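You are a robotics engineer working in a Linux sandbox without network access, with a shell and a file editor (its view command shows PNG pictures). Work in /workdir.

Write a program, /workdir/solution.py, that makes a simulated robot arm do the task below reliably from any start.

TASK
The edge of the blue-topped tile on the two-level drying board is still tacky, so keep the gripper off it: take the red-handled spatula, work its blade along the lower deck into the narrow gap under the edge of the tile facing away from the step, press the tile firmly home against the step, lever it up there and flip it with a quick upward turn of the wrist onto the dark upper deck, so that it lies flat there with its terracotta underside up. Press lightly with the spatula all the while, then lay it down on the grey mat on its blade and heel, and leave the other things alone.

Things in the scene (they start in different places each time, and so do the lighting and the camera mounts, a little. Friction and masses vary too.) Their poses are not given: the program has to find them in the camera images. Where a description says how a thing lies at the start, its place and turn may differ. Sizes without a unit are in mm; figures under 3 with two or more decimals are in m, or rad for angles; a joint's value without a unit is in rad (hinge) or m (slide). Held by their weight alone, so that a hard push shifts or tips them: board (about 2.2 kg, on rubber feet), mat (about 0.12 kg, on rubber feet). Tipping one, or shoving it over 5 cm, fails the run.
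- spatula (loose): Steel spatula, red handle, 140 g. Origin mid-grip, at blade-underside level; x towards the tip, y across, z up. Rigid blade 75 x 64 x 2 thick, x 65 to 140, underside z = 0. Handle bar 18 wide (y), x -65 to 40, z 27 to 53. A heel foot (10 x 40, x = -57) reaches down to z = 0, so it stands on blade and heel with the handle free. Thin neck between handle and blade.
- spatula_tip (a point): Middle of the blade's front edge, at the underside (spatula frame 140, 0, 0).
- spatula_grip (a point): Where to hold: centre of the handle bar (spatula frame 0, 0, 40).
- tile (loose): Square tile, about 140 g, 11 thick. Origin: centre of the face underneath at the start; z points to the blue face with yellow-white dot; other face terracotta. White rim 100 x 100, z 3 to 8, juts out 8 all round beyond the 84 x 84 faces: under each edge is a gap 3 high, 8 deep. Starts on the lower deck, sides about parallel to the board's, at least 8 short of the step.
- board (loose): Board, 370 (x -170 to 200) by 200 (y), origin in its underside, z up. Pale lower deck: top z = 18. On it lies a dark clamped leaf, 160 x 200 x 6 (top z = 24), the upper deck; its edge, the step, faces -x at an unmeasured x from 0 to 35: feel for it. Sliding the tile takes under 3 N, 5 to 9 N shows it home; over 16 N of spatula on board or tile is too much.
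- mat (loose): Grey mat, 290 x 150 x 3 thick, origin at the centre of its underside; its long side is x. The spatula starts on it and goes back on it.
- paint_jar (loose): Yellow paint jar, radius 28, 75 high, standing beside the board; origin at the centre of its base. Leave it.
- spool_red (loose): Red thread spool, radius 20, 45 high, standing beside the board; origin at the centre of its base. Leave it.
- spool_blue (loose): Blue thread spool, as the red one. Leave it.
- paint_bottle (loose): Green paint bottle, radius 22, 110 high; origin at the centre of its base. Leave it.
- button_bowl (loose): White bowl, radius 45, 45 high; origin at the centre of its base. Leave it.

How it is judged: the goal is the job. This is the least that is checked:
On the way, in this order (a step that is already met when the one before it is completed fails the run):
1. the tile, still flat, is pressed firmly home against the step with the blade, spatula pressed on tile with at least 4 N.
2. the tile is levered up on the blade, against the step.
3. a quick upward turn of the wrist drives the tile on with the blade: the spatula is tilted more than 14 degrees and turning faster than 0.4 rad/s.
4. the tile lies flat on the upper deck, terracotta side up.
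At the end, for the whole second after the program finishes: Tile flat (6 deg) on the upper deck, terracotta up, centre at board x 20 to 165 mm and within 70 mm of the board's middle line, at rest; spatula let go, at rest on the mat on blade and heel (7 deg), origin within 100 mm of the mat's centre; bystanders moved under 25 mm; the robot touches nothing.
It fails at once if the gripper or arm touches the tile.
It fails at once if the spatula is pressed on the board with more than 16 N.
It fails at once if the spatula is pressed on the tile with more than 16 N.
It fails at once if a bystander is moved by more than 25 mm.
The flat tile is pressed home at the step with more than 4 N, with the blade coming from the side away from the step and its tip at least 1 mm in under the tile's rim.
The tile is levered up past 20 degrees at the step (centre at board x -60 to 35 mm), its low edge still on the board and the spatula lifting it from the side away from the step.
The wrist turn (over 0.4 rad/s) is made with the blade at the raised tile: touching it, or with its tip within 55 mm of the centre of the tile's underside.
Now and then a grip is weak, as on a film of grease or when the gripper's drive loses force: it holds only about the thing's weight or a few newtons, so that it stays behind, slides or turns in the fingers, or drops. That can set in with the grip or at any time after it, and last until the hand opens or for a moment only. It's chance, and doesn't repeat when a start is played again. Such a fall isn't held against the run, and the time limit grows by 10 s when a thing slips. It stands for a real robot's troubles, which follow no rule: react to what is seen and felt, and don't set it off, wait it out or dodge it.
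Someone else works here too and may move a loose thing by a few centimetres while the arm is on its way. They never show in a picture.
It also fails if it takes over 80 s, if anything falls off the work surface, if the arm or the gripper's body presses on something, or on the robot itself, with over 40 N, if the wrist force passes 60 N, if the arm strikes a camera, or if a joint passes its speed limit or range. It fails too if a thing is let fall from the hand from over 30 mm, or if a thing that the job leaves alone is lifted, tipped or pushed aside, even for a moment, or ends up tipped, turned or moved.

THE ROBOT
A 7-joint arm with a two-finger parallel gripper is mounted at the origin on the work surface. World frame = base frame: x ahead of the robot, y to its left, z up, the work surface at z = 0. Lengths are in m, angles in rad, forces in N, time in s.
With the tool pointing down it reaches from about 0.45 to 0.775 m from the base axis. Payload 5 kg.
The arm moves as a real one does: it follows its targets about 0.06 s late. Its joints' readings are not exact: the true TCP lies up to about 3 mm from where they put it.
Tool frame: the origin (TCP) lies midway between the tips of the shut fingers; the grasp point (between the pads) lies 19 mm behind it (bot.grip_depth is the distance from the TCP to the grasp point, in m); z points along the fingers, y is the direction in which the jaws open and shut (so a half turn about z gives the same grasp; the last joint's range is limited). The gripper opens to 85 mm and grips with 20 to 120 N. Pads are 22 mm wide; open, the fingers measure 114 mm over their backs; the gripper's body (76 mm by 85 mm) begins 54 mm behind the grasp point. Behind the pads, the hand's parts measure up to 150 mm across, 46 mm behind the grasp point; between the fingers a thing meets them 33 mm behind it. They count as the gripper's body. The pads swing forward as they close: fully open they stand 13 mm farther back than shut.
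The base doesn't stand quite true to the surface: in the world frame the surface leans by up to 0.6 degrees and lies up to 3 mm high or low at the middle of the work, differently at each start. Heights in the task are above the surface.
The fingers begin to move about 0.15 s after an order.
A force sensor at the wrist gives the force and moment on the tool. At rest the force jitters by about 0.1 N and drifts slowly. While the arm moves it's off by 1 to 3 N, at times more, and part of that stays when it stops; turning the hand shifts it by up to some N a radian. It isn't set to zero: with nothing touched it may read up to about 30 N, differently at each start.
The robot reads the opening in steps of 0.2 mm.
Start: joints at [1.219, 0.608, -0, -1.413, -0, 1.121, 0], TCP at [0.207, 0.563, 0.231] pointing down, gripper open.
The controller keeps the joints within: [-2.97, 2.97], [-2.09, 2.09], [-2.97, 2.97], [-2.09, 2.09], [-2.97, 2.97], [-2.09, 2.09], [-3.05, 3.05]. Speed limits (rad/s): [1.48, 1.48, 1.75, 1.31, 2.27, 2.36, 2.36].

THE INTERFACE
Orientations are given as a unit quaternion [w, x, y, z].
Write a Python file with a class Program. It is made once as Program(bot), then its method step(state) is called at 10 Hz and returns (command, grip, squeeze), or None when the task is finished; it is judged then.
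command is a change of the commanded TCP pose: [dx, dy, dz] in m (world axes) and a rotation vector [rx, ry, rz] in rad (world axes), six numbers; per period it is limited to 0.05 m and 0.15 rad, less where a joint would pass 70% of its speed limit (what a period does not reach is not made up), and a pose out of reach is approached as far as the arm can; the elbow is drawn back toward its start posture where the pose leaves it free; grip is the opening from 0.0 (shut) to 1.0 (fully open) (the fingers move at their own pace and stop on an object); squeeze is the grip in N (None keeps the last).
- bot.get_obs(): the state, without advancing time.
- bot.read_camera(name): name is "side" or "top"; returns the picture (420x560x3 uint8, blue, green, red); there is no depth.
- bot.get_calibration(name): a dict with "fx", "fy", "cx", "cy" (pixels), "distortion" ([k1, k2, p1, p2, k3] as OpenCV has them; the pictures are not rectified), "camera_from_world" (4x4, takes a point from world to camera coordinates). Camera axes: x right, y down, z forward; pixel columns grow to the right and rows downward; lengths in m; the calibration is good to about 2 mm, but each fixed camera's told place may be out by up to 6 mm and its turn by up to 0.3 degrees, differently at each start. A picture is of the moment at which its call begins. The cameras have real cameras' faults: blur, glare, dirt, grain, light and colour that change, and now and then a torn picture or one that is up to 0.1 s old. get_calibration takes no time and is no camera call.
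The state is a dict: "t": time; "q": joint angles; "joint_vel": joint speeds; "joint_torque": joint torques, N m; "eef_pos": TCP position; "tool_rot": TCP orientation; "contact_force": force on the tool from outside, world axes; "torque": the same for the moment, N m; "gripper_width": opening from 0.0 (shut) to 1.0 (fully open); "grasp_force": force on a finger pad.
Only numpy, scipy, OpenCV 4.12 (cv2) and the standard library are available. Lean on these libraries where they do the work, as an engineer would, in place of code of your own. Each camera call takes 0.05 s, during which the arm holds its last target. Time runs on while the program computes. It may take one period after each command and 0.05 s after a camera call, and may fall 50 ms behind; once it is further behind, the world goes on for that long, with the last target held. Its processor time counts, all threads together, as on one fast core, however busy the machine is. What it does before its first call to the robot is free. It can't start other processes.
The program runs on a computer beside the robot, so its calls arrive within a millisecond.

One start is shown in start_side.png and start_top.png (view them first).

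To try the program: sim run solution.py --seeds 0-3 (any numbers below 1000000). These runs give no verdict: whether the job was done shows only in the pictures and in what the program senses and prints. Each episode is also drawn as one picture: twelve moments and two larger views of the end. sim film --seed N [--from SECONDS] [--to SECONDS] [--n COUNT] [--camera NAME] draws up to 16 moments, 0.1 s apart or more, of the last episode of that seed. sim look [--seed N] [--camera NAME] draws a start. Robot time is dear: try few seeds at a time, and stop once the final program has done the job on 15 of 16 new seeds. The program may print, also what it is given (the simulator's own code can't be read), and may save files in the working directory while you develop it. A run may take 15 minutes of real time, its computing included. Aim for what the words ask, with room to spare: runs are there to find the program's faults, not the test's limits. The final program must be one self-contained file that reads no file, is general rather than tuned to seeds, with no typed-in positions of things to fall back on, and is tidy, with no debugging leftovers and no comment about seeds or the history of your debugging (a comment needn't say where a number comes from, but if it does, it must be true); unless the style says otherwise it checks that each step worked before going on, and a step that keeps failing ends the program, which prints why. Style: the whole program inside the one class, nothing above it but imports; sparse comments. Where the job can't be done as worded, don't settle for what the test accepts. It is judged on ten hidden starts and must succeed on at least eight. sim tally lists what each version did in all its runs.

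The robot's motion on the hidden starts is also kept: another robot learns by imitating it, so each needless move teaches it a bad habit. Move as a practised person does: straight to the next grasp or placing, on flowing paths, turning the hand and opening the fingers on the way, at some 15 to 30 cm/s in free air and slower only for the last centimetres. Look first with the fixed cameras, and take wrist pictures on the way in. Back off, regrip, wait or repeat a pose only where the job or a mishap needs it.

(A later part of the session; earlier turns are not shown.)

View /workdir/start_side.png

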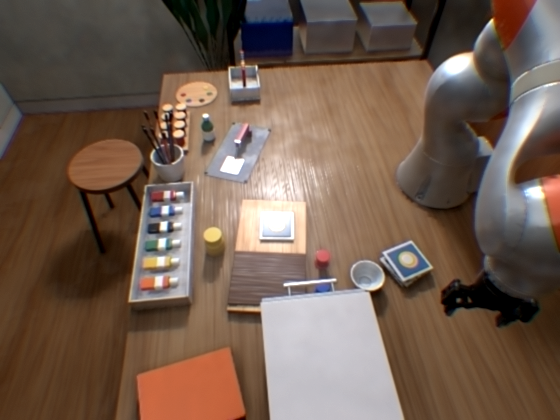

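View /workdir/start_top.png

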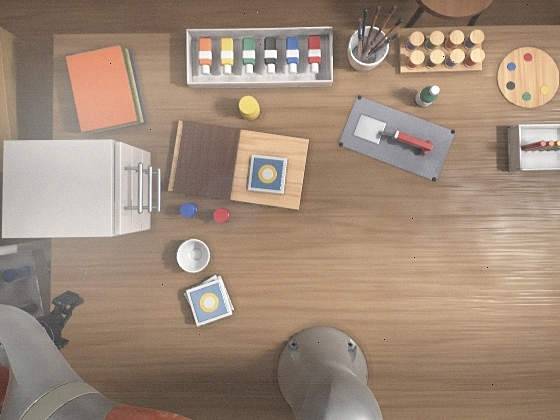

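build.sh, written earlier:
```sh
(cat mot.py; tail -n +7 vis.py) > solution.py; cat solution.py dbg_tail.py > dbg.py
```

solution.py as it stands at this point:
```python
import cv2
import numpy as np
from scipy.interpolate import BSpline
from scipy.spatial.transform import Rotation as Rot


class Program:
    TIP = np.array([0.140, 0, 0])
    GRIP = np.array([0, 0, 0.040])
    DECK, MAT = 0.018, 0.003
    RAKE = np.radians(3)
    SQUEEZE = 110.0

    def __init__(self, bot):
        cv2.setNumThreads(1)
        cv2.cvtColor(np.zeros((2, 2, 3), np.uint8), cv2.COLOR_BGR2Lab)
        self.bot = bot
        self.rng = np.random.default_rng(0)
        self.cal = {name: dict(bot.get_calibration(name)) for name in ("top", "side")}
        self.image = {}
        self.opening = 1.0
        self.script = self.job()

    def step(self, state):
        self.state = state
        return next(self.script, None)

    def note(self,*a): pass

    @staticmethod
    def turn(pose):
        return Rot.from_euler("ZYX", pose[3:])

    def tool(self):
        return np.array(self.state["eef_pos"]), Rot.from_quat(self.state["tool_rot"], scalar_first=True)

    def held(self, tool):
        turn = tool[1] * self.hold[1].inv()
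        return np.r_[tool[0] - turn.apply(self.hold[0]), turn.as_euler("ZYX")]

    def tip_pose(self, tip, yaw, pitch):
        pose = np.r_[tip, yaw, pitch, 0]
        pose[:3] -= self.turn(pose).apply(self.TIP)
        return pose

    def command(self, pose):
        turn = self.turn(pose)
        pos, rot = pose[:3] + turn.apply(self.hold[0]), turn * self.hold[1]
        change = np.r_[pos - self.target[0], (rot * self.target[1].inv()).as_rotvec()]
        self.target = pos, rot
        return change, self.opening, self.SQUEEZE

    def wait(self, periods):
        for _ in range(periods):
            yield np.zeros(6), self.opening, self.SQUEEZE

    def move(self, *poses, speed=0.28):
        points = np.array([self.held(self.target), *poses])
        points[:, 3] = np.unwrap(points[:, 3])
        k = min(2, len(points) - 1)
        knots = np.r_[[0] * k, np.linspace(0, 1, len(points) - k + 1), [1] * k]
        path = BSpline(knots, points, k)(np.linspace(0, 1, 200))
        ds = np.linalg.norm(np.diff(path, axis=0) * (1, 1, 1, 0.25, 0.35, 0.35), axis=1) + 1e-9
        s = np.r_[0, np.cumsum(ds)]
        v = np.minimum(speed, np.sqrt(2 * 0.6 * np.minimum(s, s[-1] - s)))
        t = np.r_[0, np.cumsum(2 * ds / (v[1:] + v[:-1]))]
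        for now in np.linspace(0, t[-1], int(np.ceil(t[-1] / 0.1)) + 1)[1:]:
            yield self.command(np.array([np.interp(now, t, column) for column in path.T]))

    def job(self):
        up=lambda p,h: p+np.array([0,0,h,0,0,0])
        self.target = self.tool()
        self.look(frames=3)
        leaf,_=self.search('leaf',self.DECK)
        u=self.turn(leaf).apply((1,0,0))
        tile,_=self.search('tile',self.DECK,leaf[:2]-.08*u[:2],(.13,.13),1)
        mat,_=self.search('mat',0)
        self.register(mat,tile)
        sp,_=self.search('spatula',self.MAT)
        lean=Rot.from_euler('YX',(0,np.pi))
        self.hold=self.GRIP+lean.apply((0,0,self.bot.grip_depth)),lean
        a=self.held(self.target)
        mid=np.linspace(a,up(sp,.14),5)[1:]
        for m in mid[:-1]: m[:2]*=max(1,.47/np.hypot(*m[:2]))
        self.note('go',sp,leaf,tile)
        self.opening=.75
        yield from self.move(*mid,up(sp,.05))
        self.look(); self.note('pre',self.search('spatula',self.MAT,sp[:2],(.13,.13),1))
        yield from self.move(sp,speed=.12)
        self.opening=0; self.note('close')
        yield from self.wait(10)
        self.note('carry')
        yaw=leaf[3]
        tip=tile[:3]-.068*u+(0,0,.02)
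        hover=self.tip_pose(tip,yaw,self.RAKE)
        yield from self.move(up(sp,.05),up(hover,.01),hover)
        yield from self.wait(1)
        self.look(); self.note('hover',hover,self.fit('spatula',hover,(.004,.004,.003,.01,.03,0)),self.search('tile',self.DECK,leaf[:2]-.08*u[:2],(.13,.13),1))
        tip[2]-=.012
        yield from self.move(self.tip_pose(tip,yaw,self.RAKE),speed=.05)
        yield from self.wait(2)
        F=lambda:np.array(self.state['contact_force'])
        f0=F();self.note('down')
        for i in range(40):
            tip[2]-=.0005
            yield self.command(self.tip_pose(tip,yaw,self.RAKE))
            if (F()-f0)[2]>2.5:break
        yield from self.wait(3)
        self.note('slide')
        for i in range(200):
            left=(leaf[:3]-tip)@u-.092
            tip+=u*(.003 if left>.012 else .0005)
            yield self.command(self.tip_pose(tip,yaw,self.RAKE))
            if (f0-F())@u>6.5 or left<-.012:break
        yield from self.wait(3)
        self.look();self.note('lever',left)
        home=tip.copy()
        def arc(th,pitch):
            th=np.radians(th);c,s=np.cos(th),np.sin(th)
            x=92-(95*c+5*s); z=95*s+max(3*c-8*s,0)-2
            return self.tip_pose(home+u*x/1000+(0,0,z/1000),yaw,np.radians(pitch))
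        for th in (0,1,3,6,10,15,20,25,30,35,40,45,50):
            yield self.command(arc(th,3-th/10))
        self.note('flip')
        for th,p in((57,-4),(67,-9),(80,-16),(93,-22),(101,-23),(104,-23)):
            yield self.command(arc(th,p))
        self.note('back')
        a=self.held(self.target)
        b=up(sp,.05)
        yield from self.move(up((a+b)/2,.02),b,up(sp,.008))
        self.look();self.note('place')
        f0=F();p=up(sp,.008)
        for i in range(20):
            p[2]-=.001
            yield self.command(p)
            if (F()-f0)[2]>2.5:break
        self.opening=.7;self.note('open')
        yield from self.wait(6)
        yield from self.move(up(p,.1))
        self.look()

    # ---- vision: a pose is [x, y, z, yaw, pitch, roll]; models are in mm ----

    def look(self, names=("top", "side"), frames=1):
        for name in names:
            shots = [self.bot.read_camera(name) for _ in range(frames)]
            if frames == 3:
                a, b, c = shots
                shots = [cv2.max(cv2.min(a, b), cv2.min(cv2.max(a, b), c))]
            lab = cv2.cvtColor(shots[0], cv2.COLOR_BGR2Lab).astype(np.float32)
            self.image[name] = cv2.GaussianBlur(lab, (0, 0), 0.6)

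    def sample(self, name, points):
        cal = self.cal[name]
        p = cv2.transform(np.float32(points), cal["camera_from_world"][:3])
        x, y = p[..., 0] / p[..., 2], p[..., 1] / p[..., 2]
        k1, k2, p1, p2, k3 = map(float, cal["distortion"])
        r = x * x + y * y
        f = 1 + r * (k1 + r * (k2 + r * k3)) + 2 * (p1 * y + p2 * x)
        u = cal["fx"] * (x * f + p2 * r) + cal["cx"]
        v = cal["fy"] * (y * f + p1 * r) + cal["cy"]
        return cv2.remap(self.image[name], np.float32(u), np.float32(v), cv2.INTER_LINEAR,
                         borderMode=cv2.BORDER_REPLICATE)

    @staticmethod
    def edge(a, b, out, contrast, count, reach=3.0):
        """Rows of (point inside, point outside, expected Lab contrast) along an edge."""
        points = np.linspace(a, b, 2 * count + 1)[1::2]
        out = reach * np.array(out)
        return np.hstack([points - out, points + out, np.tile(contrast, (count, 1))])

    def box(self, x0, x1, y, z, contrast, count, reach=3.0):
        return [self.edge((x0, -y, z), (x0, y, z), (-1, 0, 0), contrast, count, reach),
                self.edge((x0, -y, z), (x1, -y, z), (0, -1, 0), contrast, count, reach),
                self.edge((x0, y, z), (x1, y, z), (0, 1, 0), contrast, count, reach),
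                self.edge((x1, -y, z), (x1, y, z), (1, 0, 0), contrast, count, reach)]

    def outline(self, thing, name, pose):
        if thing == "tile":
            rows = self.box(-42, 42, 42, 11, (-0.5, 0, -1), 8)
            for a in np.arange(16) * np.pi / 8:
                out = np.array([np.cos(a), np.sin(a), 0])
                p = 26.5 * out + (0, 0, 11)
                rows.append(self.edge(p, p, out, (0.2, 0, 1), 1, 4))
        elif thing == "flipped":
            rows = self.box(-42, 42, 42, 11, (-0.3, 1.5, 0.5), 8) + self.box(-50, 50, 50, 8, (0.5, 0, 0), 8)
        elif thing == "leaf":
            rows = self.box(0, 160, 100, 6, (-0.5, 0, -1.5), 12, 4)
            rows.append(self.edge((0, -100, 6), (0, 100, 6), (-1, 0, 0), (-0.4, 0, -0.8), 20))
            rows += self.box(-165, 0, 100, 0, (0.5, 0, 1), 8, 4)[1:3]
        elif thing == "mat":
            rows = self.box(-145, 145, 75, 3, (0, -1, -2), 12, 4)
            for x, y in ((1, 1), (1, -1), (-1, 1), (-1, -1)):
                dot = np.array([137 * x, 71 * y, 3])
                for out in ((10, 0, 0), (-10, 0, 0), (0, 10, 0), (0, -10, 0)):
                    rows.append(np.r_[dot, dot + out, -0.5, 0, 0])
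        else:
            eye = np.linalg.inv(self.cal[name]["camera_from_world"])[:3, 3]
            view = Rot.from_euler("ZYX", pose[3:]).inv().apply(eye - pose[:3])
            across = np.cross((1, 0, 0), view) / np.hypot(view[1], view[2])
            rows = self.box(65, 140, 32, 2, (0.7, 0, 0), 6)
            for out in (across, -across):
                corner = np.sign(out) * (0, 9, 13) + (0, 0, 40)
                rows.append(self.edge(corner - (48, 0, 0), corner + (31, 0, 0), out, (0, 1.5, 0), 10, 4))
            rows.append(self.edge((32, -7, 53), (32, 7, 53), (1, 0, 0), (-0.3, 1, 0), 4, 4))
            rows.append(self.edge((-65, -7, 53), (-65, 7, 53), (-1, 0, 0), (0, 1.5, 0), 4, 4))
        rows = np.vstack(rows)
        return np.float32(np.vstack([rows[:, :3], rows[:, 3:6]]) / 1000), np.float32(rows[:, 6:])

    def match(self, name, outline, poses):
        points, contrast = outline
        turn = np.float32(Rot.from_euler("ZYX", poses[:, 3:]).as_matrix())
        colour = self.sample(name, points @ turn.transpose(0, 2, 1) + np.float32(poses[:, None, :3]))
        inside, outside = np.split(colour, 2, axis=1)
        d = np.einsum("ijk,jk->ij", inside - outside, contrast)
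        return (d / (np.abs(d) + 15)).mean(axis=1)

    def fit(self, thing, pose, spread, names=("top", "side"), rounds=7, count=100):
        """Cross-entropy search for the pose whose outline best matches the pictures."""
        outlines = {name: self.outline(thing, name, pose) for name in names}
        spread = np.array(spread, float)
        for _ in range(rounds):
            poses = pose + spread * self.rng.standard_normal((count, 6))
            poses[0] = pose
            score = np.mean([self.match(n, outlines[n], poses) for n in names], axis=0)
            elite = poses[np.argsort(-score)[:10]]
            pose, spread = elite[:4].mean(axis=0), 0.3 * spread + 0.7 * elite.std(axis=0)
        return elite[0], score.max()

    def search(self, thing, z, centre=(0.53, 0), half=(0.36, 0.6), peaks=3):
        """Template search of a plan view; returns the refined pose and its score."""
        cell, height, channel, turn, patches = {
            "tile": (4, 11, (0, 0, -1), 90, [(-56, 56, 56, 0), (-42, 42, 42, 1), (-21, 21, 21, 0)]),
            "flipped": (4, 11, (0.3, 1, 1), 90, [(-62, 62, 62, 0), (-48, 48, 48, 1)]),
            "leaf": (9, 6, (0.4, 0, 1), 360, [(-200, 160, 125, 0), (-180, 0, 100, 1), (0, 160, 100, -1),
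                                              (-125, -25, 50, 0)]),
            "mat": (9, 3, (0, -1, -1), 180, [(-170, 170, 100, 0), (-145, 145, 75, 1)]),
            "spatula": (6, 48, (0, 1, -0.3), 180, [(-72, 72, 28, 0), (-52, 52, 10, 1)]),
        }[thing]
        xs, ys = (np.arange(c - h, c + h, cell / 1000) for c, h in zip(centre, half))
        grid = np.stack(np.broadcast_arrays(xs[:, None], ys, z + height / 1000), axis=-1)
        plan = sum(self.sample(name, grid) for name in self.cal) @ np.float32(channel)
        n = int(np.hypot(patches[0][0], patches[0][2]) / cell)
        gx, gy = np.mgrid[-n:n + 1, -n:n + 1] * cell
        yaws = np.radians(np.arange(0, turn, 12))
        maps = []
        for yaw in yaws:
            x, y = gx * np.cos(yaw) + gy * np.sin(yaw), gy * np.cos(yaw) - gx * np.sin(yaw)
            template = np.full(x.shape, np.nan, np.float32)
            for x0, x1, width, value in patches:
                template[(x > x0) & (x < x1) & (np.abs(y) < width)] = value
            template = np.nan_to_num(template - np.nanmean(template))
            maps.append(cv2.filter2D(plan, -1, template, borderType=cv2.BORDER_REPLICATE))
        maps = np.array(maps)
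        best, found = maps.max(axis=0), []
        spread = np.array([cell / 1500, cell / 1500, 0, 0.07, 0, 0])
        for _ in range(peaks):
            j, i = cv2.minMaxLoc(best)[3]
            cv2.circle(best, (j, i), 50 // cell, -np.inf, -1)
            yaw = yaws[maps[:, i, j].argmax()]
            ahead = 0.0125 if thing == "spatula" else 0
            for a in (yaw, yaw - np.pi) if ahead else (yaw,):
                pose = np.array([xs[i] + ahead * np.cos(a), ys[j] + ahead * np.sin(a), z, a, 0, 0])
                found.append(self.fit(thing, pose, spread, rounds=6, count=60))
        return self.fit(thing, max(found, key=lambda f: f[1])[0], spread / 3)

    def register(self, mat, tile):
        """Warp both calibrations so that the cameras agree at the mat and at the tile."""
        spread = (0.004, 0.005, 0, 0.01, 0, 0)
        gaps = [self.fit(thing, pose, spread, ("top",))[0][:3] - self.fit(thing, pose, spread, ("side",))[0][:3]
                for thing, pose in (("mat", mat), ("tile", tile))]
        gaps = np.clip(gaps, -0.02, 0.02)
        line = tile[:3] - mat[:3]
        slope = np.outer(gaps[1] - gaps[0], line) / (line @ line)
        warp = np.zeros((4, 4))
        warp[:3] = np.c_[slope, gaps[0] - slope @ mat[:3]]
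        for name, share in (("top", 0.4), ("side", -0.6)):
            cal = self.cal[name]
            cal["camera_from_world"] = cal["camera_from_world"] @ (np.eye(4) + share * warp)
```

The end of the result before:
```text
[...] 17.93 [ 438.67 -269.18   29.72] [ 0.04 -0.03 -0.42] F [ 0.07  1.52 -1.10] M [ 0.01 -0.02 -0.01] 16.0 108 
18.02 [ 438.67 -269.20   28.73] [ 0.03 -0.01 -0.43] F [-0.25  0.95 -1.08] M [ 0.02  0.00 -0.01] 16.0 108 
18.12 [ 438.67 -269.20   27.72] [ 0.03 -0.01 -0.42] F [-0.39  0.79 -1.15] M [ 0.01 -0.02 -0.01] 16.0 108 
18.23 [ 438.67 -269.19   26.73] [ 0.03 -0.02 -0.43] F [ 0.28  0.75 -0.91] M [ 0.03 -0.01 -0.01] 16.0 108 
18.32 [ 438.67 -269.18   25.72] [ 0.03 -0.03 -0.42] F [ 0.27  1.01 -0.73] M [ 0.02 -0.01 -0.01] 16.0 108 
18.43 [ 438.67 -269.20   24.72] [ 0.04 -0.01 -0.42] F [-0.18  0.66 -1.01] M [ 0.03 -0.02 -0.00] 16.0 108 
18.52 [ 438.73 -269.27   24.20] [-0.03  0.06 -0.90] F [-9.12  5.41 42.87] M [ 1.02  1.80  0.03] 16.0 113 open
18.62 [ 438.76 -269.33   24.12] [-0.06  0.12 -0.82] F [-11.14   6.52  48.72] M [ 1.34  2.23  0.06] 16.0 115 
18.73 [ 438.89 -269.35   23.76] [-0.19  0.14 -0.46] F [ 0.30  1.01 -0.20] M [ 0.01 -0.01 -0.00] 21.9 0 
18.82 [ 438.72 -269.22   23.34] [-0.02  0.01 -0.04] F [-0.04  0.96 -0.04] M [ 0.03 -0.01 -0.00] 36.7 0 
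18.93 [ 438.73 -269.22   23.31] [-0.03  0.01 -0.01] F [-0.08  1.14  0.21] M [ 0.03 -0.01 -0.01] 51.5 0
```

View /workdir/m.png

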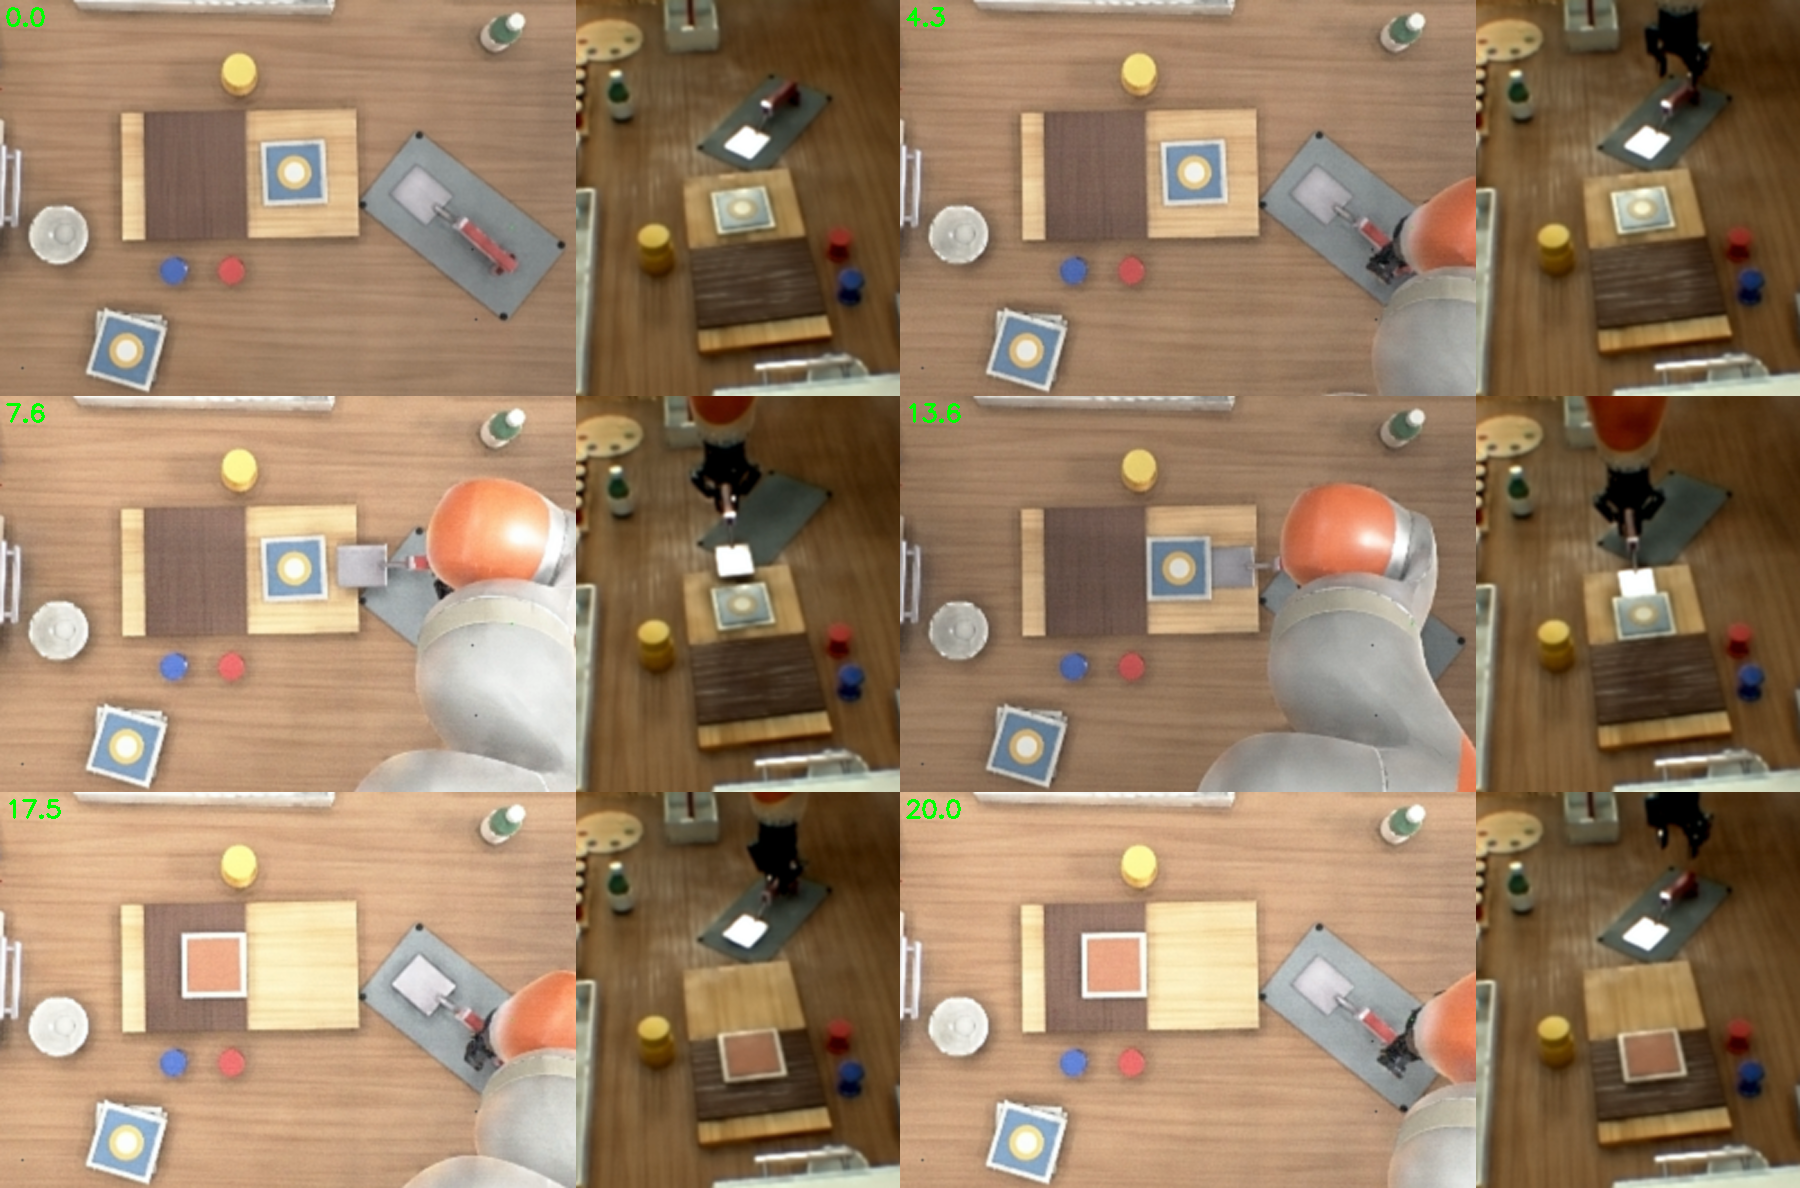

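```bash
cd /workdir; cat > solution.py <<'E'
import cv2
import numpy as np
from scipy.interpolate import BSpline
from scipy.spatial.transform import Rotation as Rot


class Program:
    """Flips the tile with the spatula.

    A pose is [x, y, z, yaw, pitch, roll]. The hand is steered by the pose of the spatula that it
    holds or would hold; positive pitch is tip down. The leaf's origin is the foot of the step.
    """

    TIP = np.array([0.140, 0, 0])
    GRIP = np.array([0, 0, 0.040])
    DECK, MAT = 0.018, 0.003
    HOME = 0.092  # from the step to the back of the gap, with the tile home
    RAKE = np.radians(3)
    SQUEEZE, OPEN = 110.0, 0.7
    CAMERAS = ("top", "side")
    SEEN = 0.25

    class Setback(Exception):
        """A step failed and may be tried again."""

    class Stuck(Exception):
        """The job cannot go on."""

    def __init__(self, bot):
        cv2.setNumThreads(1)
        cv2.cvtColor(np.zeros((2, 2, 3), np.uint8), cv2.COLOR_BGR2Lab)  # builds the Lab tables
        self.bot = bot
        self.rng = np.random.default_rng(0)
        self.cal = {name: dict(bot.get_calibration(name)) for name in self.CAMERAS}
        self.image = {}
        self.opening = self.OPEN
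        self.holding = self.askew = self.flipped = False
        self.script = self.job()

    def step(self, state):
        self.state = state
        try:
            return next(self.script, None)
        except self.Stuck as why:
            print(f"Stopped: {why}")
            return None

    def note(self, *a): pass

    # ---- the job ----

    def job(self):
        self.target = self.tool()
        self.survey()
        for _ in range(9):
            try:
                if not self.holding:
                    yield from self.pick_up()
                if not self.flipped and not self.askew:
                    yield from self.bring_to_tile()
                    home = yield from self.press_home()
                    yield from self.lever_and_flip(home)
                yield from self.lay_down()
                if self.flipped:
                    yield from self.leave()
                    print("Done: tile flipped, spatula back on the mat")
                    return
            except self.Setback as why:
                print(f"{self.state['t']:.1f} s: {why}")
                yield from self.back_off()
        if self.holding:
            try:
                yield from self.lay_down()
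            except self.Setback as why:
                print(why)
        raise self.Stuck("the steps above kept failing")

    def survey(self):
        for _ in range(3):
            self.look(median=True)
            self.leaf, leaf_score = self.search("leaf", self.DECK)
            self.tile, tile_score = self.find_tile()
            self.mat, mat_score = self.search("mat", 0)
            self.note('survey', leaf_score, tile_score, mat_score)
            if min(leaf_score, tile_score, mat_score) < self.SEEN:
                continue
            self.register()
            self.spatula, score = self.search("spatula", self.MAT)
            self.note('spatula', self.spatula, score)
            if score > self.SEEN:
                return
        raise self.Stuck("cannot find the board, the tile, the mat and the spatula")

    def choose_hold(self):
        """Lean the hand as little as keeps the elbow from folding to its limit over the board."""
        home = self.tip(self.entry()) + self.heading() * (self.to_home(self.tip(self.entry())))
        poses = [self.spatula, self.entry()] + [self.arc(home, *a) for a in ((0, 3), (50, -2), (100, -23))]
        options = []
        for lean in (0, -8, 8, -16, 16, -24, 24):
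            turn = Rot.from_euler("YX", (lean, 180), degrees=True)
            wrist = self.GRIP - turn.apply((0, 0, 0.30 - self.bot.grip_depth))
            span = min(np.linalg.norm(p[:3] + self.turn(p).apply(wrist) - (0, 0, 0.36)) for p in poses)
            options.append((min(span, 0.43), turn))
        self.note('lean', np.array([o[0] for o in options]))
        turn = max(options, key=lambda option: option[0])[1]
        self.hold = self.GRIP + turn.apply((0, 0, self.bot.grip_depth)), turn

    def pick_up(self):
        self.choose_hold()
        self.opening = self.OPEN
        for _ in range(4):
            here = self.held(self.target)
            offset = self.turn(self.spatula).inv().apply(here[:3] - self.spatula[:3])
            if abs(offset[0]) < 0.025 and abs(offset[1]) < 0.01 and offset[2] < 0.06:
                break
            yield from self.move(*self.route(here, self.spatula), self.shifted(self.spatula, up=0.045))
            self.look()
            self.find_spatula()
        else:
            raise self.Setback("the spatula is not where it was seen")
        yield from self.move(self.spatula, speed=0.15)
        self.opening = 0.0
        for _ in range(10):
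            yield from self.wait(1)
            if self.state["grasp_force"] > 0.7 * self.SQUEEZE and 0.012 < self.width() < 0.022:
                break
        else:
            raise self.Setback("no firm grip on the handle")
        self.note('gripped')
        self.holding = True
        self.askew = not self.lies_flat(self.spatula)
        if self.askew:
            yield from self.withdraw()

    def bring_to_tile(self):
        here, hover = self.held(self.target), self.shifted(self.entry(), up=0.018)
        yield from self.move(self.at_height(here, 0.06), self.at_height(hover, 0.065), hover)
        self.look()
        self.note('hover')
        self.check_hold()
        if self.askew:
            raise self.Setback("the spatula has shifted in the fingers")
        self.find_board()
        if self.flipped:
            raise self.Setback("the tile is already over")
        entry = self.entry()
        if np.linalg.norm(self.tip(entry)[:2] - self.tip(hover)[:2]) > 0.008:
            yield from self.move(self.shifted(entry, up=0.018))
        yield from self.move(self.shifted(entry, up=0.007))
        height = yield from self.touch_down(self.DECK - 0.007)
        if height is None:
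            self.askew = True
            raise self.Setback("the blade does not bear on the deck")

    def press_home(self):
        """Slide along the deck, bearing lightly on it, until the tile is hard against the step."""
        tip, ahead = self.tip(self.held(self.target)), self.heading()
        firm = 0
        while firm < 2:
            push, bearing, left = -self.force() @ ahead, self.force()[2], self.to_home(tip)
            if left < -0.008 or abs(tip[2] - self.DECK) > 0.009 or self.state["grasp_force"] < self.SQUEEZE / 2:
                self.askew = True
                raise self.Setback("the spatula gives way in the fingers")
            if push > 3.5 and (left < 0.014 or push > 5):
                tip += ahead * min((8.3 - push) / 14000, 0.0005)
            else:
                tip += ahead * np.clip((left - 0.004) / 6, 0.0006, 0.004)
                tip[2] += np.clip(bearing - 2.5, -2, 2) / 14000
            yield self.command(self.tip_pose(tip, self.leaf[3], self.RAKE))
            firm = firm + 1 if -self.force() @ ahead > 7 else 0
        self.note('home', self.to_home(tip), -self.force() @ ahead, self.force()[2])
        if self.to_home(tip) > 0.01:
            raise self.Setback("the blade is blocked short of the step")
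        return tip

    def lever_and_flip(self, home):
        lever = [(angle, 3 - angle / 10) for angle in (0, 2, 6, 11, 17, 24, 30, 37, 46)]
        flick = [(56, -4), (67, -9), (80, -16), (93, -22), (101, -23), (104, -23)]
        for angle, pitch in lever + flick:
            yield self.command(self.arc(home, angle, pitch))
            if angle > 2 and np.linalg.norm(self.force()) > 10:
                raise self.Setback("the blade is jammed")
            if angle == 30 and not self.tile_raised(home, angle - 2):
                raise self.Setback("the tile did not rise with the blade")
        self.note('flicked')

    def lay_down(self):
        here, rest = self.held(self.target), self.rest()
        height = max(here[2], 0.07)
        yield from self.move(self.at_height(self.shifted(here, ahead=-0.02), height + 0.01),
                             self.at_height(rest, height), self.shifted(rest, up=0.012))
        self.look()
        self.note('over mat')
        self.check_hold()
        mat, score = self.track("mat", self.mat, (0.02, 0.02, 0, 0.1, 0, 0))
        self.note('mat', mat - self.mat, score)
        if score > self.SEEN:
            self.mat = mat
        rest = self.rest()
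        yield from self.move(self.shifted(rest, up=0.01 if self.askew else 0.003))
        height = yield from self.touch_down(self.MAT - 0.01)
        if height is not None:
            # Blade and heel together are very stiff, so the heel comes down in shrinking steps.
            sure = not self.askew and abs(height - self.MAT) < 0.002
            tip, pitch = self.tip(self.held(self.target)) + (0, 0, 0.0008), self.RAKE
            while pitch > 0.008 and self.force()[2] < 5:
                pitch -= max(0.003, 0.35 * pitch * sure)
                yield self.command(self.tip_pose(tip, rest[3], pitch))
        self.note('open')
        self.spatula = np.r_[rest[:2], self.MAT, rest[3], 0, 0]
        yield from self.release()
        self.look()
        self.find_board()
        self.find_spatula()

    def release(self):
        self.holding, self.opening = False, self.OPEN
        for _ in range(15):
            yield from self.wait(1)
            if self.width() > 0.035:
                return
        raise self.Stuck("the fingers do not open")

    def leave(self):
        yield from self.move(self.shifted(self.held(self.target), up=0.1))
        self.look()
        self.find_spatula()
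        feet = self.spatula[:3] + self.turn(self.spatula).apply([(0.12, 0, 0), (-0.057, 0, 0)])
        feet = self.turn(self.mat).inv().apply(feet - self.mat[:3])
        if np.any(np.abs(feet[:, :2]) > (0.145, 0.06)):
            raise self.Setback("the spatula is not on the mat")

    def back_off(self):
        """Get clear after a setback and find out where the spatula is."""
        if self.holding:
            try:
                yield from self.withdraw()
                self.look()
                self.check_hold()
                return
            except self.Setback as why:
                print(f"{self.state['t']:.1f} s: {why}")
        yield from self.release()
        here = self.held(self.target)
        yield from self.move(self.at_height(here, max(here[2], 0.09)))
        self.look()
        self.find_spatula()

    def withdraw(self):
        here = self.held(self.target)
        yield from self.move(self.shifted(here, -0.025, 0.003), self.shifted(here, -0.03, 0.02), speed=0.15)

    def touch_down(self, lowest):
        """Lower the blade until its tip bears; returns the tip's height, or None if it never does."""
        yield from self.wait(1)
        pose, self.target = self.held(self.target), self.tool()
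        readings = []
        while self.tip(pose)[2] > lowest:
            if not readings or (len(readings) < 4 and self.force()[2] < 0.7):
                readings.append(self.state["contact_force"])
                self.tare = np.mean(readings, axis=0)
            if self.force()[2] > 2:
                self.note('touch', self.tip(pose)[2], self.force())
                return self.tip(pose)[2]
            pose[2] -= np.clip((2.6 - self.force()[2]) / 3000, 0.0003, 0.0008)
            yield self.command(pose)
        return None

    # ---- geometry ----

    @staticmethod
    def turn(pose):
        return Rot.from_euler("ZYX", pose[..., 3:])

    @staticmethod
    def shifted(pose, ahead=0.0, up=0.0):
        return pose + (ahead * np.cos(pose[3]), ahead * np.sin(pose[3]), up, 0, 0, 0)

    @staticmethod
    def at_height(pose, z):
        return np.r_[pose[:2], z, pose[3:]]

    def tip(self, pose):
        return pose[:3] + self.turn(pose).apply(self.TIP)

    def tip_pose(self, tip, yaw, pitch):
        pose = np.r_[tip, yaw, pitch, 0]
        pose[:3] -= self.turn(pose).apply(self.TIP)
        return pose

    def heading(self):
        return self.turn(self.leaf).apply((1, 0, 0))

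    def to_home(self, tip):
        return (self.leaf[:3] - tip) @ self.heading() - self.HOME

    def lies_flat(self, pose):
        return abs(pose[2] - self.MAT) < 0.001 and abs(pose[4]) < 0.005

    def entry(self):
        """The blade's tip on the deck, a little behind the tile."""
        skew = (self.tile[3] - self.leaf[3] + np.pi / 4) % (np.pi / 2) - np.pi / 4
        behind = 0.063 + 0.035 * abs(skew)
        return self.tip_pose(self.tile[:3] - behind * self.heading(), self.leaf[3], self.RAKE)

    def rest(self):
        """The blade's tip on the mat, with the spatula centred on it."""
        yaw = self.mat[3] + np.pi * (np.cos(self.mat[3] - self.leaf[3]) < 0)
        centre = np.r_[self.mat[:2], self.MAT, yaw, 0, 0]
        return self.tip_pose(self.shifted(centre, 0.105)[:3], yaw, self.RAKE)

    def arc(self, home, angle, pitch):
        """The tip under the rim of the tile as it pivots at the step; angles in degrees."""
        c, s = np.cos(np.radians(angle)), np.sin(np.radians(angle))
        ahead = self.HOME - 0.095 * c - 0.005 * s
        up = 0.095 * s + max(0.003 * c - 0.008 * s, 0) - 0.002
        return self.tip_pose(home + ahead * self.heading() + (0, 0, up), self.leaf[3], np.radians(pitch))

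    def route(self, start, goal):
        """Via poses for the empty hand: straight, but bowed round the zone too near the base."""
        distance = np.linalg.norm(goal[:2] - start[:2])
        height = goal[2] + min(0.055 + distance / 4, 0.15)
        goal = self.at_height(goal, height)
        goal[3] = np.unwrap([start[3], goal[3]])[1]
        vias = [self.at_height(start, height)] if start[2] < height - 0.03 else []
        if distance > 0.25:
            for via in np.linspace(self.at_height(start, max(start[2], height)), goal, 5)[1:-1]:
                via[:2] *= max(1, 0.47 / np.hypot(*via[:2]))
                vias.append(via)
        return vias + [goal]

    # ---- motion ----

    def tool(self):
        return np.array(self.state["eef_pos"]), Rot.from_quat(self.state["tool_rot"], scalar_first=True)

    def width(self):
        return 0.085 * self.state["gripper_width"]

    def force(self):
        return self.state["contact_force"] - self.tare

    def held(self, tool):
        turn = tool[1] * self.hold[1].inv()
        return np.r_[tool[0] - turn.apply(self.hold[0]), turn.as_euler("ZYX")]

    def command(self, pose):
        if self.holding and self.width() < 0.008:
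            self.holding = False
            self.spatula = self.held(self.tool())
            raise self.Setback("the spatula has slipped out of the fingers")
        turn = self.turn(pose)
        pos, rot = pose[:3] + turn.apply(self.hold[0]), turn * self.hold[1]
        change = np.r_[pos - self.target[0], (rot * self.target[1].inv()).as_rotvec()]
        self.target = pos, rot
        return change, self.opening, self.SQUEEZE

    def wait(self, periods):
        for _ in range(periods):
            yield np.zeros(6), self.opening, self.SQUEEZE

    def move(self, *poses, speed=0.28):
        """One smooth stroke to the last pose, rounding the corners at the others."""
        points = np.array([self.held(self.target), *poses])
        points[:, 3] = np.unwrap(points[:, 3])
        k = min(2, len(poses))
        knots = np.r_[[0] * k, np.linspace(0, 1, len(points) - k + 1), [1] * k]
        path = BSpline(knots, points, k)(np.linspace(0, 1, 200))
        ds = np.linalg.norm(np.diff(path, axis=0) * (1, 1, 1, 0.25, 0.35, 0.35), axis=1) + 1e-9
        s = np.r_[0, np.cumsum(ds)]
        v = np.minimum(speed, np.sqrt(2 * 0.6 * np.minimum(s, s[-1] - s)))
        t = np.r_[0, np.cumsum(2 * ds / (v[1:] + v[:-1]))]
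        for now in np.linspace(0, t[-1], int(np.ceil(t[-1] / 0.1)) + 1)[1:]:
            yield self.command(np.array([np.interp(now, t, column) for column in path.T]))

    # ---- what the cameras are asked ----

    def find_tile(self):
        return self.search("tile", self.DECK, self.shifted(self.leaf, -0.09)[:2], (0.11, 0.11), 2)

    def find_board(self):
        for _ in range(3):
            leaf, score = self.track("leaf", self.leaf, (0.02, 0.02, 0, 0.08, 0, 0))
            self.note('leaf', leaf - self.leaf, score)
            if score > self.SEEN:
                self.leaf = leaf
            tile, blue = self.find_tile()
            over, terracotta = self.search("flipped", self.DECK + 0.006, self.shifted(self.leaf, 0.07)[:2],
                                           (0.09, 0.09), 2)
            self.note('tile', tile - self.tile, blue, 'over', self.turn(self.leaf).inv().apply(over[:3] - self.leaf[:3]), terracotta)
            if max(blue, terracotta) > 0.35:
                self.flipped = terracotta > blue
                if not self.flipped:
                    self.tile = tile
                return
            self.look(median=True)
        raise self.Stuck("the tile lies neither blue side up on the lower deck nor flipped on the upper")

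    def find_spatula(self):
        """Locate the spatula lying free: flat, or else propped on the board."""
        for _ in range(3):
            guess = np.r_[self.spatula[:2], self.MAT, self.spatula[3], 0, 0]
            flat = max(self.track("spatula", guess, (0.02, 0.02, 0, 0.15, 0, 0)),
                       self.search("spatula", self.MAT, peaks=2), key=lambda found: found[1])
            pose, score = flat
            if score < self.SEEN or np.linalg.norm(self.tip(pose) - self.tip(self.rest())) > 0.05:
                propped = self.track("spatula", guess + (0, 0, 0.008, 0, -0.06, 0), (0.02, 0.02, 0.006, 0.15, 0.06, 0))
                self.note('propped', *propped)
                if propped[1] > score + 0.04:
                    pose, score = propped
            self.note('find spatula', pose - self.spatula, score)
            if score > self.SEEN:
                self.spatula = pose
                return
            self.look(median=True)
        raise self.Stuck("the spatula is not to be seen standing on its blade and heel")

    def check_hold(self):
        """Compare the spatula in the pictures with the hand, and adopt its pose if it has shifted."""
        expected = self.held(self.target)
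        for again in (False, True):
            if again:
                self.look(median=True)
            near, near_score = self.fit("spatula", expected, (0.003, 0.003, 0, 0.01, 0.015, 0))
            pose, score = self.track("spatula", expected, (0.008, 0.008, 0.005, 0.01, 0.25, 0))
            if score < near_score + 0.04:
                pose, score = near, near_score
            shift = self.turn(expected).inv().apply(self.tip(pose) - self.tip(expected))
            self.note('hold', shift, pose - expected, near_score, score)
            if score > self.SEEN and abs(shift[0]) < 0.007 and abs(shift[2]) < 0.007:
                return
        self.askew = True
        if self.width() < 0.008:
            self.holding, self.spatula = False, expected
            raise self.Setback("the spatula has slipped out of the fingers")
        if score > self.SEEN:
            back = self.turn(pose).inv()
            self.hold = back.apply(self.target[0] - pose[:3]), back * self.target[1]

    def tile_raised(self, home, angle):
        flat = self.shifted(np.r_[home[:2], self.DECK, self.leaf[3], 0, 0], 0.042)
        angle = np.radians(angle)
        raised = self.shifted(flat, 0.05 * (1 - np.cos(angle)) - 0.008 * np.sin(angle), 0.044 * np.sin(angle))
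        raised[4] = angle
        for names in (("side",), self.CAMERAS):
            self.look(names)
            up, down = (self.fit("tile", pose, (0.004, 0.004, 0, 0.01, 0.02, 0), names)[1] for pose in (raised, flat))
            self.note('raised', up, down)
            if up > down:
                return True
        return False

    # ---- vision; outlines and templates are in mm ----

    def look(self, names=CAMERAS, median=False):
        for name in names:
            shot = self.bot.read_camera(name)
            if median:
                b, c = self.bot.read_camera(name), self.bot.read_camera(name)
                shot = cv2.max(cv2.min(shot, b), cv2.min(cv2.max(shot, b), c))
            lab = cv2.cvtColor(shot, cv2.COLOR_BGR2Lab).astype(np.float32)
            self.image[name] = cv2.GaussianBlur(lab, (0, 0), 0.6)

    def sample(self, name, points):
        """Lab colours at a 2-D array of world points."""
        cal = self.cal[name]
        p = cv2.transform(np.float32(points), cal["camera_from_world"][:3])
        x, y = p[..., 0] / p[..., 2], p[..., 1] / p[..., 2]
        k1, k2, p1, p2, k3 = map(float, cal["distortion"])
        r = x * x + y * y
        f = 1 + r * (k1 + r * (k2 + r * k3)) + 2 * (p1 * y + p2 * x)
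        u = cal["fx"] * (x * f + p2 * r) + cal["cx"]
        v = cal["fy"] * (y * f + p1 * r) + cal["cy"]
        return cv2.remap(self.image[name], np.float32(u), np.float32(v), cv2.INTER_LINEAR,
                         borderMode=cv2.BORDER_REPLICATE)

    def register(self):
        """Warp both calibrations so that the cameras agree at the mat and at the tile."""
        gaps, means = [], []
        for thing, pose in (("mat", self.mat), ("tile", self.tile)):
            top, side = (self.fit(thing, pose, (0.006, 0.006, 0, 0.015, 0, 0), (name,), count=200)[0]
                         for name in self.CAMERAS)
            gaps.append((top - side)[:3])
            means.append(0.6 * top + 0.4 * side)
        self.note('gaps', *gaps)
        self.mat, self.tile = means
        line = self.tile[:3] - self.mat[:3]
        slope = np.outer(gaps[1] - gaps[0], line) / (line @ line)
        warp = np.zeros((4, 4))
        warp[:3] = np.c_[slope, gaps[0] - slope @ self.mat[:3]]
        for name, share in zip(self.CAMERAS, (0.4, -0.6)):
            cal = self.cal[name]
            cal["camera_from_world"] = cal["camera_from_world"] @ (np.eye(4) + share * warp)

    @staticmethod
    def edge(a, b, out, contrast, count, reach=3.0):
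        """Rows of (point inside, point outside, expected Lab contrast) along an edge."""
        points = np.linspace(a, b, 2 * count + 1)[1::2]
        out = reach * np.array(out)
        return np.hstack([points - out, points + out, np.tile(contrast, (count, 1))])

    def box(self, x0, x1, y, z, *style):
        return [self.edge((x0, -y, z), (x0, y, z), (-1, 0, 0), *style),
                self.edge((x0, -y, z), (x1, -y, z), (0, -1, 0), *style),
                self.edge((x0, y, z), (x1, y, z), (0, 1, 0), *style),
                self.edge((x1, -y, z), (x1, y, z), (1, 0, 0), *style)]

    def outline(self, thing, name, pose):
        if thing == "tile":
            rows = self.box(-42, 42, 42, 11, (-0.5, 0, -1), 8)
            for a in np.arange(16) * np.pi / 8:
                c, s = np.cos(a), np.sin(a)
                rows.append([22.5 * c, 22.5 * s, 11, 30.5 * c, 30.5 * s, 11, 0.2, 0, 1])
        elif thing == "flipped":
            rows = self.box(-42, 42, 42, 11, (-0.3, 1.5, 0.5), 10) + self.box(-50, 50, 50, 8, (0.5, 0, 0), 6)
        elif thing == "leaf":
            rows = self.box(0, 160, 100, 6, (-0.5, 0, -1.5), 12, 4)
            rows += self.box(0, 160, 100, 6, (-0.4, 0, -0.8), 20)[:1]
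            rows += self.box(-165, 0, 100, 0, (0.5, 0, 1), 8, 4)[1:3]
        elif thing == "mat":
            rows = self.box(-145, 145, 75, 3, (0, -1, -2), 12, 4)
            rows += [[x, y, 3, x + dx, y + dy, 3, -0.5, 0, 0] for x in (-137, 137) for y in (-71, 71)
                     for dx, dy in ((10, 0), (-10, 0), (0, 10), (0, -10))]
        else:
            eye = np.linalg.inv(self.cal[name]["camera_from_world"])[:3, 3]
            view = self.turn(pose).inv().apply(eye - pose[:3])
            across = np.array([0, -view[2], view[1]]) / np.hypot(view[1], view[2])
            rows = self.box(65, 140, 32, 2, (0.6, 0, -1.2), 7)
            for out in (across, -across):
                corner = np.sign(out) * (0, 9, 13) + (0, 0, 40)
                rows.append(self.edge(corner - (48, 0, 0), corner + (31, 0, 0), out, (0, 1.5, 0), 8, 4))
            rows.append(self.edge((32, -7, 53), (32, 7, 53), (1, 0, 0), (-0.3, 1, 0), 4, 4))
            rows.append(self.edge((-65, -7, 53), (-65, 7, 53), (-1, 0, 0), (0, 1.5, 0), 3, 4))
        rows = np.vstack(rows)
        return np.float32(np.vstack([rows[:, :3], rows[:, 3:6]]) / 1000), np.float32(rows[:, 6:])

    def match(self, outlines, poses):
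        """For each pose, how much of the outline shows in the pictures (1 at best)."""
        turn = np.float32(self.turn(poses).as_matrix()).transpose(0, 2, 1)
        scores = []
        for name, (points, contrast) in outlines.items():
            colour = self.sample(name, points @ turn + np.float32(poses[:, None, :3]))
            inside, outside = np.split(colour, 2, axis=1)
            d = np.einsum("ijk,jk->ij", inside - outside, contrast)
            scores.append((d / (np.abs(d) + 15)).mean(axis=1))
        return np.mean(scores, axis=0)

    def fit(self, thing, pose, spread, names=CAMERAS, rounds=7, count=80):
        """Cross-entropy search near a pose; returns the best pose and its score."""
        outlines = {name: self.outline(thing, name, pose) for name in names}
        spread = np.array(spread, float)
        for _ in range(rounds):
            poses = pose + spread * self.rng.standard_normal((count, 6))
            poses[0] = pose
            scores = self.match(outlines, poses)
            elite = poses[np.argsort(-scores)[:10]]
            pose, spread = elite[0], 0.3 * spread + 0.6 * elite.std(axis=0)
        return pose, scores.max()

    def track(self, thing, pose, spread):
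        """Find a thing that may have moved by about `spread` from a pose."""
        poses = pose + spread * self.rng.standard_normal((2000, 6))
        scores = self.match({name: self.outline(thing, name, pose) for name in self.CAMERAS}, poses)
        fine = np.minimum(spread, (0.003, 0.003, 0.003, 0.03, 0.03, 0.03))
        starts = [pose, *poses[np.argsort(-scores)[:2]]]
        return max((self.fit(thing, start, fine) for start in starts), key=lambda found: found[1])

    def search(self, thing, z, centre=(0.53, 0), half=(0.36, 0.6), peaks=3):
        """Template search of a plan view, by default of all that the arm can reach."""
        cell, height, channel, symmetry, patches = {
            "tile": (4, 11, (0, 0, -1), 90, [(-56, 56, 56, 0), (-42, 42, 42, 1), (-21, 21, 21, 0)]),
            "flipped": (4, 11, (0.3, -1, 0), 90, [(-60, 60, 60, 0), (-51, 51, 51, 1), (-41, 41, 41, 0)]),
            "leaf": (9, 6, (0.4, 0, 1), 360, [(-200, 160, 125, 0), (-180, 0, 100, 1), (0, 160, 100, -1),
                                              (-125, -25, 50, 0)]),
            "mat": (9, 3, (0, -1, -1), 180, [(-170, 170, 100, 0), (-145, 145, 75, 1)]),
            "spatula": (6, 48, (0, 1, -0.3), 180, [(-72, 72, 28, 0), (-49, 49, 10, 1)]),
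        }[thing]
        xs, ys = (np.arange(c - h, c + h, cell / 1000) for c, h in zip(centre, half))
        grid = np.stack(np.broadcast_arrays(xs[:, None], ys, z + height / 1000), axis=-1)
        plan = sum(self.sample(name, grid) for name in self.CAMERAS) @ np.float32(channel)
        n = int(np.hypot(patches[0][0], patches[0][2]) / cell)
        gx, gy = np.mgrid[-n:n + 1, -n:n + 1] * cell
        yaws = np.radians(np.arange(0, symmetry, 10))
        maps = []
        for yaw in yaws:
            x, y = gx * np.cos(yaw) + gy * np.sin(yaw), gy * np.cos(yaw) - gx * np.sin(yaw)
            template = np.full(x.shape, np.nan, np.float32)
            for x0, x1, width, value in patches:
                template[(x > x0) & (x < x1) & (np.abs(y) < width)] = value
            template = np.nan_to_num(template - np.nanmean(template))
            maps.append(cv2.filter2D(plan, -1, template, borderType=cv2.BORDER_REPLICATE))
        maps = np.array(maps)
        best, fits = maps.max(axis=0), []
        spread = np.array([cell / 1500, cell / 1500, 0, 0.06, 0, 0])
        for _ in range(peaks):
            j, i = cv2.minMaxLoc(best)[3]
            cv2.circle(best, (j, i), 50 // cell, -np.inf, -1)
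            starts = [np.array([xs[i], ys[j], z, yaws[maps[:, i, j].argmax()], 0, 0])]
            if thing == "spatula":  # the red bar is centred behind the origin and may point either way
                starts = [self.shifted(starts[0] - (0, 0, 0, a, 0, 0), 0.016) for a in (0, np.pi)]
            fits += [self.fit(thing, start, spread, rounds=5, count=60) for start in starts]
        return self.fit(thing, max(fits, key=lambda found: found[1])[0], spread / 3)
E
echo 'cat solution.py dbg_tail.py > dbg.py' > build.sh; sh build.sh; sim run dbg.py --seeds 9-11
```

```text
seed 9: ran (21.62 s, 0.37 s of it while the program computed)
  peaks (forces smoothed over 0.04 s; joint_speed as a share of its limit): {'wrist_N': 10.22, 'joint_speed': 0.47}
  printed:
    0.0 survey 0.47327036 0.4960464 0.54070735
    0.0 gaps [ 0.0014 -0.0087  0.    ] [ 0.0035 -0.0105  0.    ]
    0.0 spatula [ 0.4922 -0.1815  0.003   0.7123  0.      0.    ] 0.4813037
    0.0 lean [0.43 0.43 0.43 0.43 0.43 0.43 0.43]
    4.1 find spatula [ 0.0013 -0.0014  0.      0.025   0.      0.    ] 0.34040153
    5.3 gripped
    6.9 hover
    6.9 hold [-0.0016 -0.0058  0.0001] [ 0.0069 -0.0007  0.      0.0068 -0.0015  0.    ] 0.46077397 0.46077397
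    6.9 leaf [-0.001   0.0062  0.      0.0056  0.      0.    ] 0.53875524
    6.9 tile [ 0.0002  0.0001  0.     -0.003   0.      0.    ] 0.6707004 over [ 0.0306 -0.0027  0.006 ] 0.16694152
    8.6 touch 0.016220359433828282 [-0.3564 -0.4528  2.7052]
    11.5 home -0.001562089213859752 7.927989267415362 4.79946548922257
    12.2 raised 0.69414395 0.54433817
    12.9 s: the blade is jammed
    13.5 hold [ 0.0036 -0.0042  0.0039] [ 0.0059  0.0048  0.      0.0174 -0.0384  0.    ] 0.30871943 0.30871943
    14.8 hover
    14.8 hold [-0.0023 -0.0062  0.    ] [ 0.0037 -0.0018 -0.     -0.0201 -0.0012  0.    ] 0.47938412 0.47938412
    14.8 leaf [-0.0002 -0.0007 -0.      0.0002  0.      0.    ] 0.50229764
    14.8 tile [ 0.0168 -0.1012  0.     -0.0162  0.      0.    ] 0.12207573 over [0.0502 0.0129 0.006 ] 0.59722924
    14.8 s: the tile is already over
    15.5 hold [ 0.0008 -0.0051  0.0035] [ 0.004   0.0014  0.     -0.0073 -0.0246  0.    ] 0.37138858 0.37138858
    17.2 over mat
    17.2 hold [-0.0017 -0.0009 -0.0043] [-0.0012 -0.0011  0.     -0.0069  0.0304  0.    ] 0.35882452 0.35882452
    17.2 mat [0.0011 0.0009 0.     0.0005 0.     0.    ] 0.37405375
    18.3 touch 0.0016999999999999862 [-0.7188 -0.5588  3.3432]
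    18.8 open
    19.1 leaf [-0.0014 -0.0012 -0.      0.008   0.      0.    ] 0.55756927
    19.1 tile [-0.106   0.0848  0.      0.1304  0.      0.    ] 0.24392244 over [0.0513 0.0109 0.006 ] 0.65638816
    19.1 find spatula [ 0.0007 -0.0017 -0.      0.0247  0.      0.    ] 0.33850646
    20.2 find spatula [-0.0016  0.0018  0.     -0.0362  0.      0.    ] 0.4486379
    Done: tile flipped, spatula back on the mat
    /workdir/data/r_45943.pkl
seed 10: ran (19.45 s, 0.3 s of it while the program computed)
  peaks (forces smoothed over 0.04 s; joint_speed as a share of its limit): {'wrist_N': 10.09, 'joint_speed': 0.51}
  printed:
    0.0 survey 0.5022518 0.5359873 0.5393175
    0.0 gaps [-0.001  -0.0089  0.    ] [ 0.0003 -0.0096 -0.    ]
    0.0 spatula [ 0.4522 -0.337   0.003   0.9457  0.      0.    ] 0.6045457
    0.0 lean [0.43 0.43 0.43 0.43 0.43 0.43 0.43]
    4.6 find spatula [-0.001   0.0016 -0.     -0.0165  0.      0.    ] 0.51780105
    5.8 gripped
    7.2 hover
    7.2 hold [-0.0012  0.0003  0.0007] [-0.002  -0.001   0.     -0.0116 -0.0054  0.    ] 0.44355658 0.44355658
    7.2 leaf [ 0.0015 -0.0006 -0.      0.0049  0.      0.    ] 0.5834563
    7.2 tile [-0.0001 -0.      0.      0.0075  0.      0.    ] 0.6103467 over [ 0.0422 -0.0699  0.006 ] 0.09394063
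    8.8 touch 0.017766424650852576 [-0.6541 -0.6868  2.8136]
    11.6 home 0.00037740436505831476 8.778099533561324 4.958419260752904
    12.3 raised 0.63921016 0.41459742
    13.2 flicked
    15.2 over mat
    15.2 hold [-0.0011  0.0024 -0.0034] [-0.0009 -0.0005  0.      0.0148  0.024   0.    ] 0.48674756 0.48674756
    15.2 mat [-0.0003  0.0014  0.     -0.0026  0.      0.    ] 0.37858582
    16.1 touch 0.0020333419371743947 [-0.4053 -0.3682  2.5501]
    16.6 open
    16.9 leaf [-0.0013 -0.0013  0.     -0.0029  0.      0.    ] 0.5421489
    16.9 tile [-0.072   0.0588 -0.     -1.6588  0.      0.    ] 0.14713423 over [ 0.0525 -0.0023  0.006 ] 0.6607102
    16.9 find spatula [ 0.     -0.0003 -0.      0.0238  0.      0.    ] 0.46187967
    18.1 find spatula [-0.001   0.0005 -0.     -0.0083  0.      0.    ] 0.56659657
    Done: tile flipped, spatula back on the mat
    /workdir/data/r_30780.pkl
seed 11: ran (7.29 s, 0.29 s of it while the program computed)
  peaks (forces smoothed over 0.04 s; joint_speed as a share of its limit): {'wrist_N': 2.16, 'joint_speed': 0.38}
  printed:
    0.0 survey 0.13590299 0.10664377 0.4763664
    0.0 survey 0.28377682 0.43492806 0.475638
    0.0 gaps [-0.0125  0.0015  0.    ] [-0.0118 -0.0006  0.    ]
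    0.0 spatula [ 0.4688 -0.2904  0.003   1.1704  0.      0.    ] 0.3976473
    0.0 lean [0.4097 0.4081 0.4152 0.4084 0.4243 0.4098 0.43  ]
    4.9 propped [ 0.4637 -0.2901  0.0091  1.1229  0.0883  0.    ] 0.27297252
    4.9 find spatula [0.3727 0.346  0.     0.5998 0.     0.    ] 0.24460062
    4.9 propped [ 0.4643 -0.2894  0.0106  1.1272  0.0948  0.    ] 0.2717907
    4.9 find spatula [-0.0059  0.0025  0.     -0.0541  0.      0.    ] 0.24009886
    4.9 propped [ 0.4648 -0.2905  0.011   1.1333  0.1041  0.    ] 0.2630524
    4.9 find spatula [-0.0037  0.      0.     -0.0276  0.      0.    ] 0.22434509
    Stopped: the spatula is not to be seen standing on its blade and heel
    /workdir/data/r_69651.pkl
seed 9 drawn, picture: /workdir/pics/film_16_9.png
seed 10 drawn, picture: /workdir/pics/film_16_10.png
seed 11 drawn, picture: /workdir/pics/film_16_11.png
3 run
```

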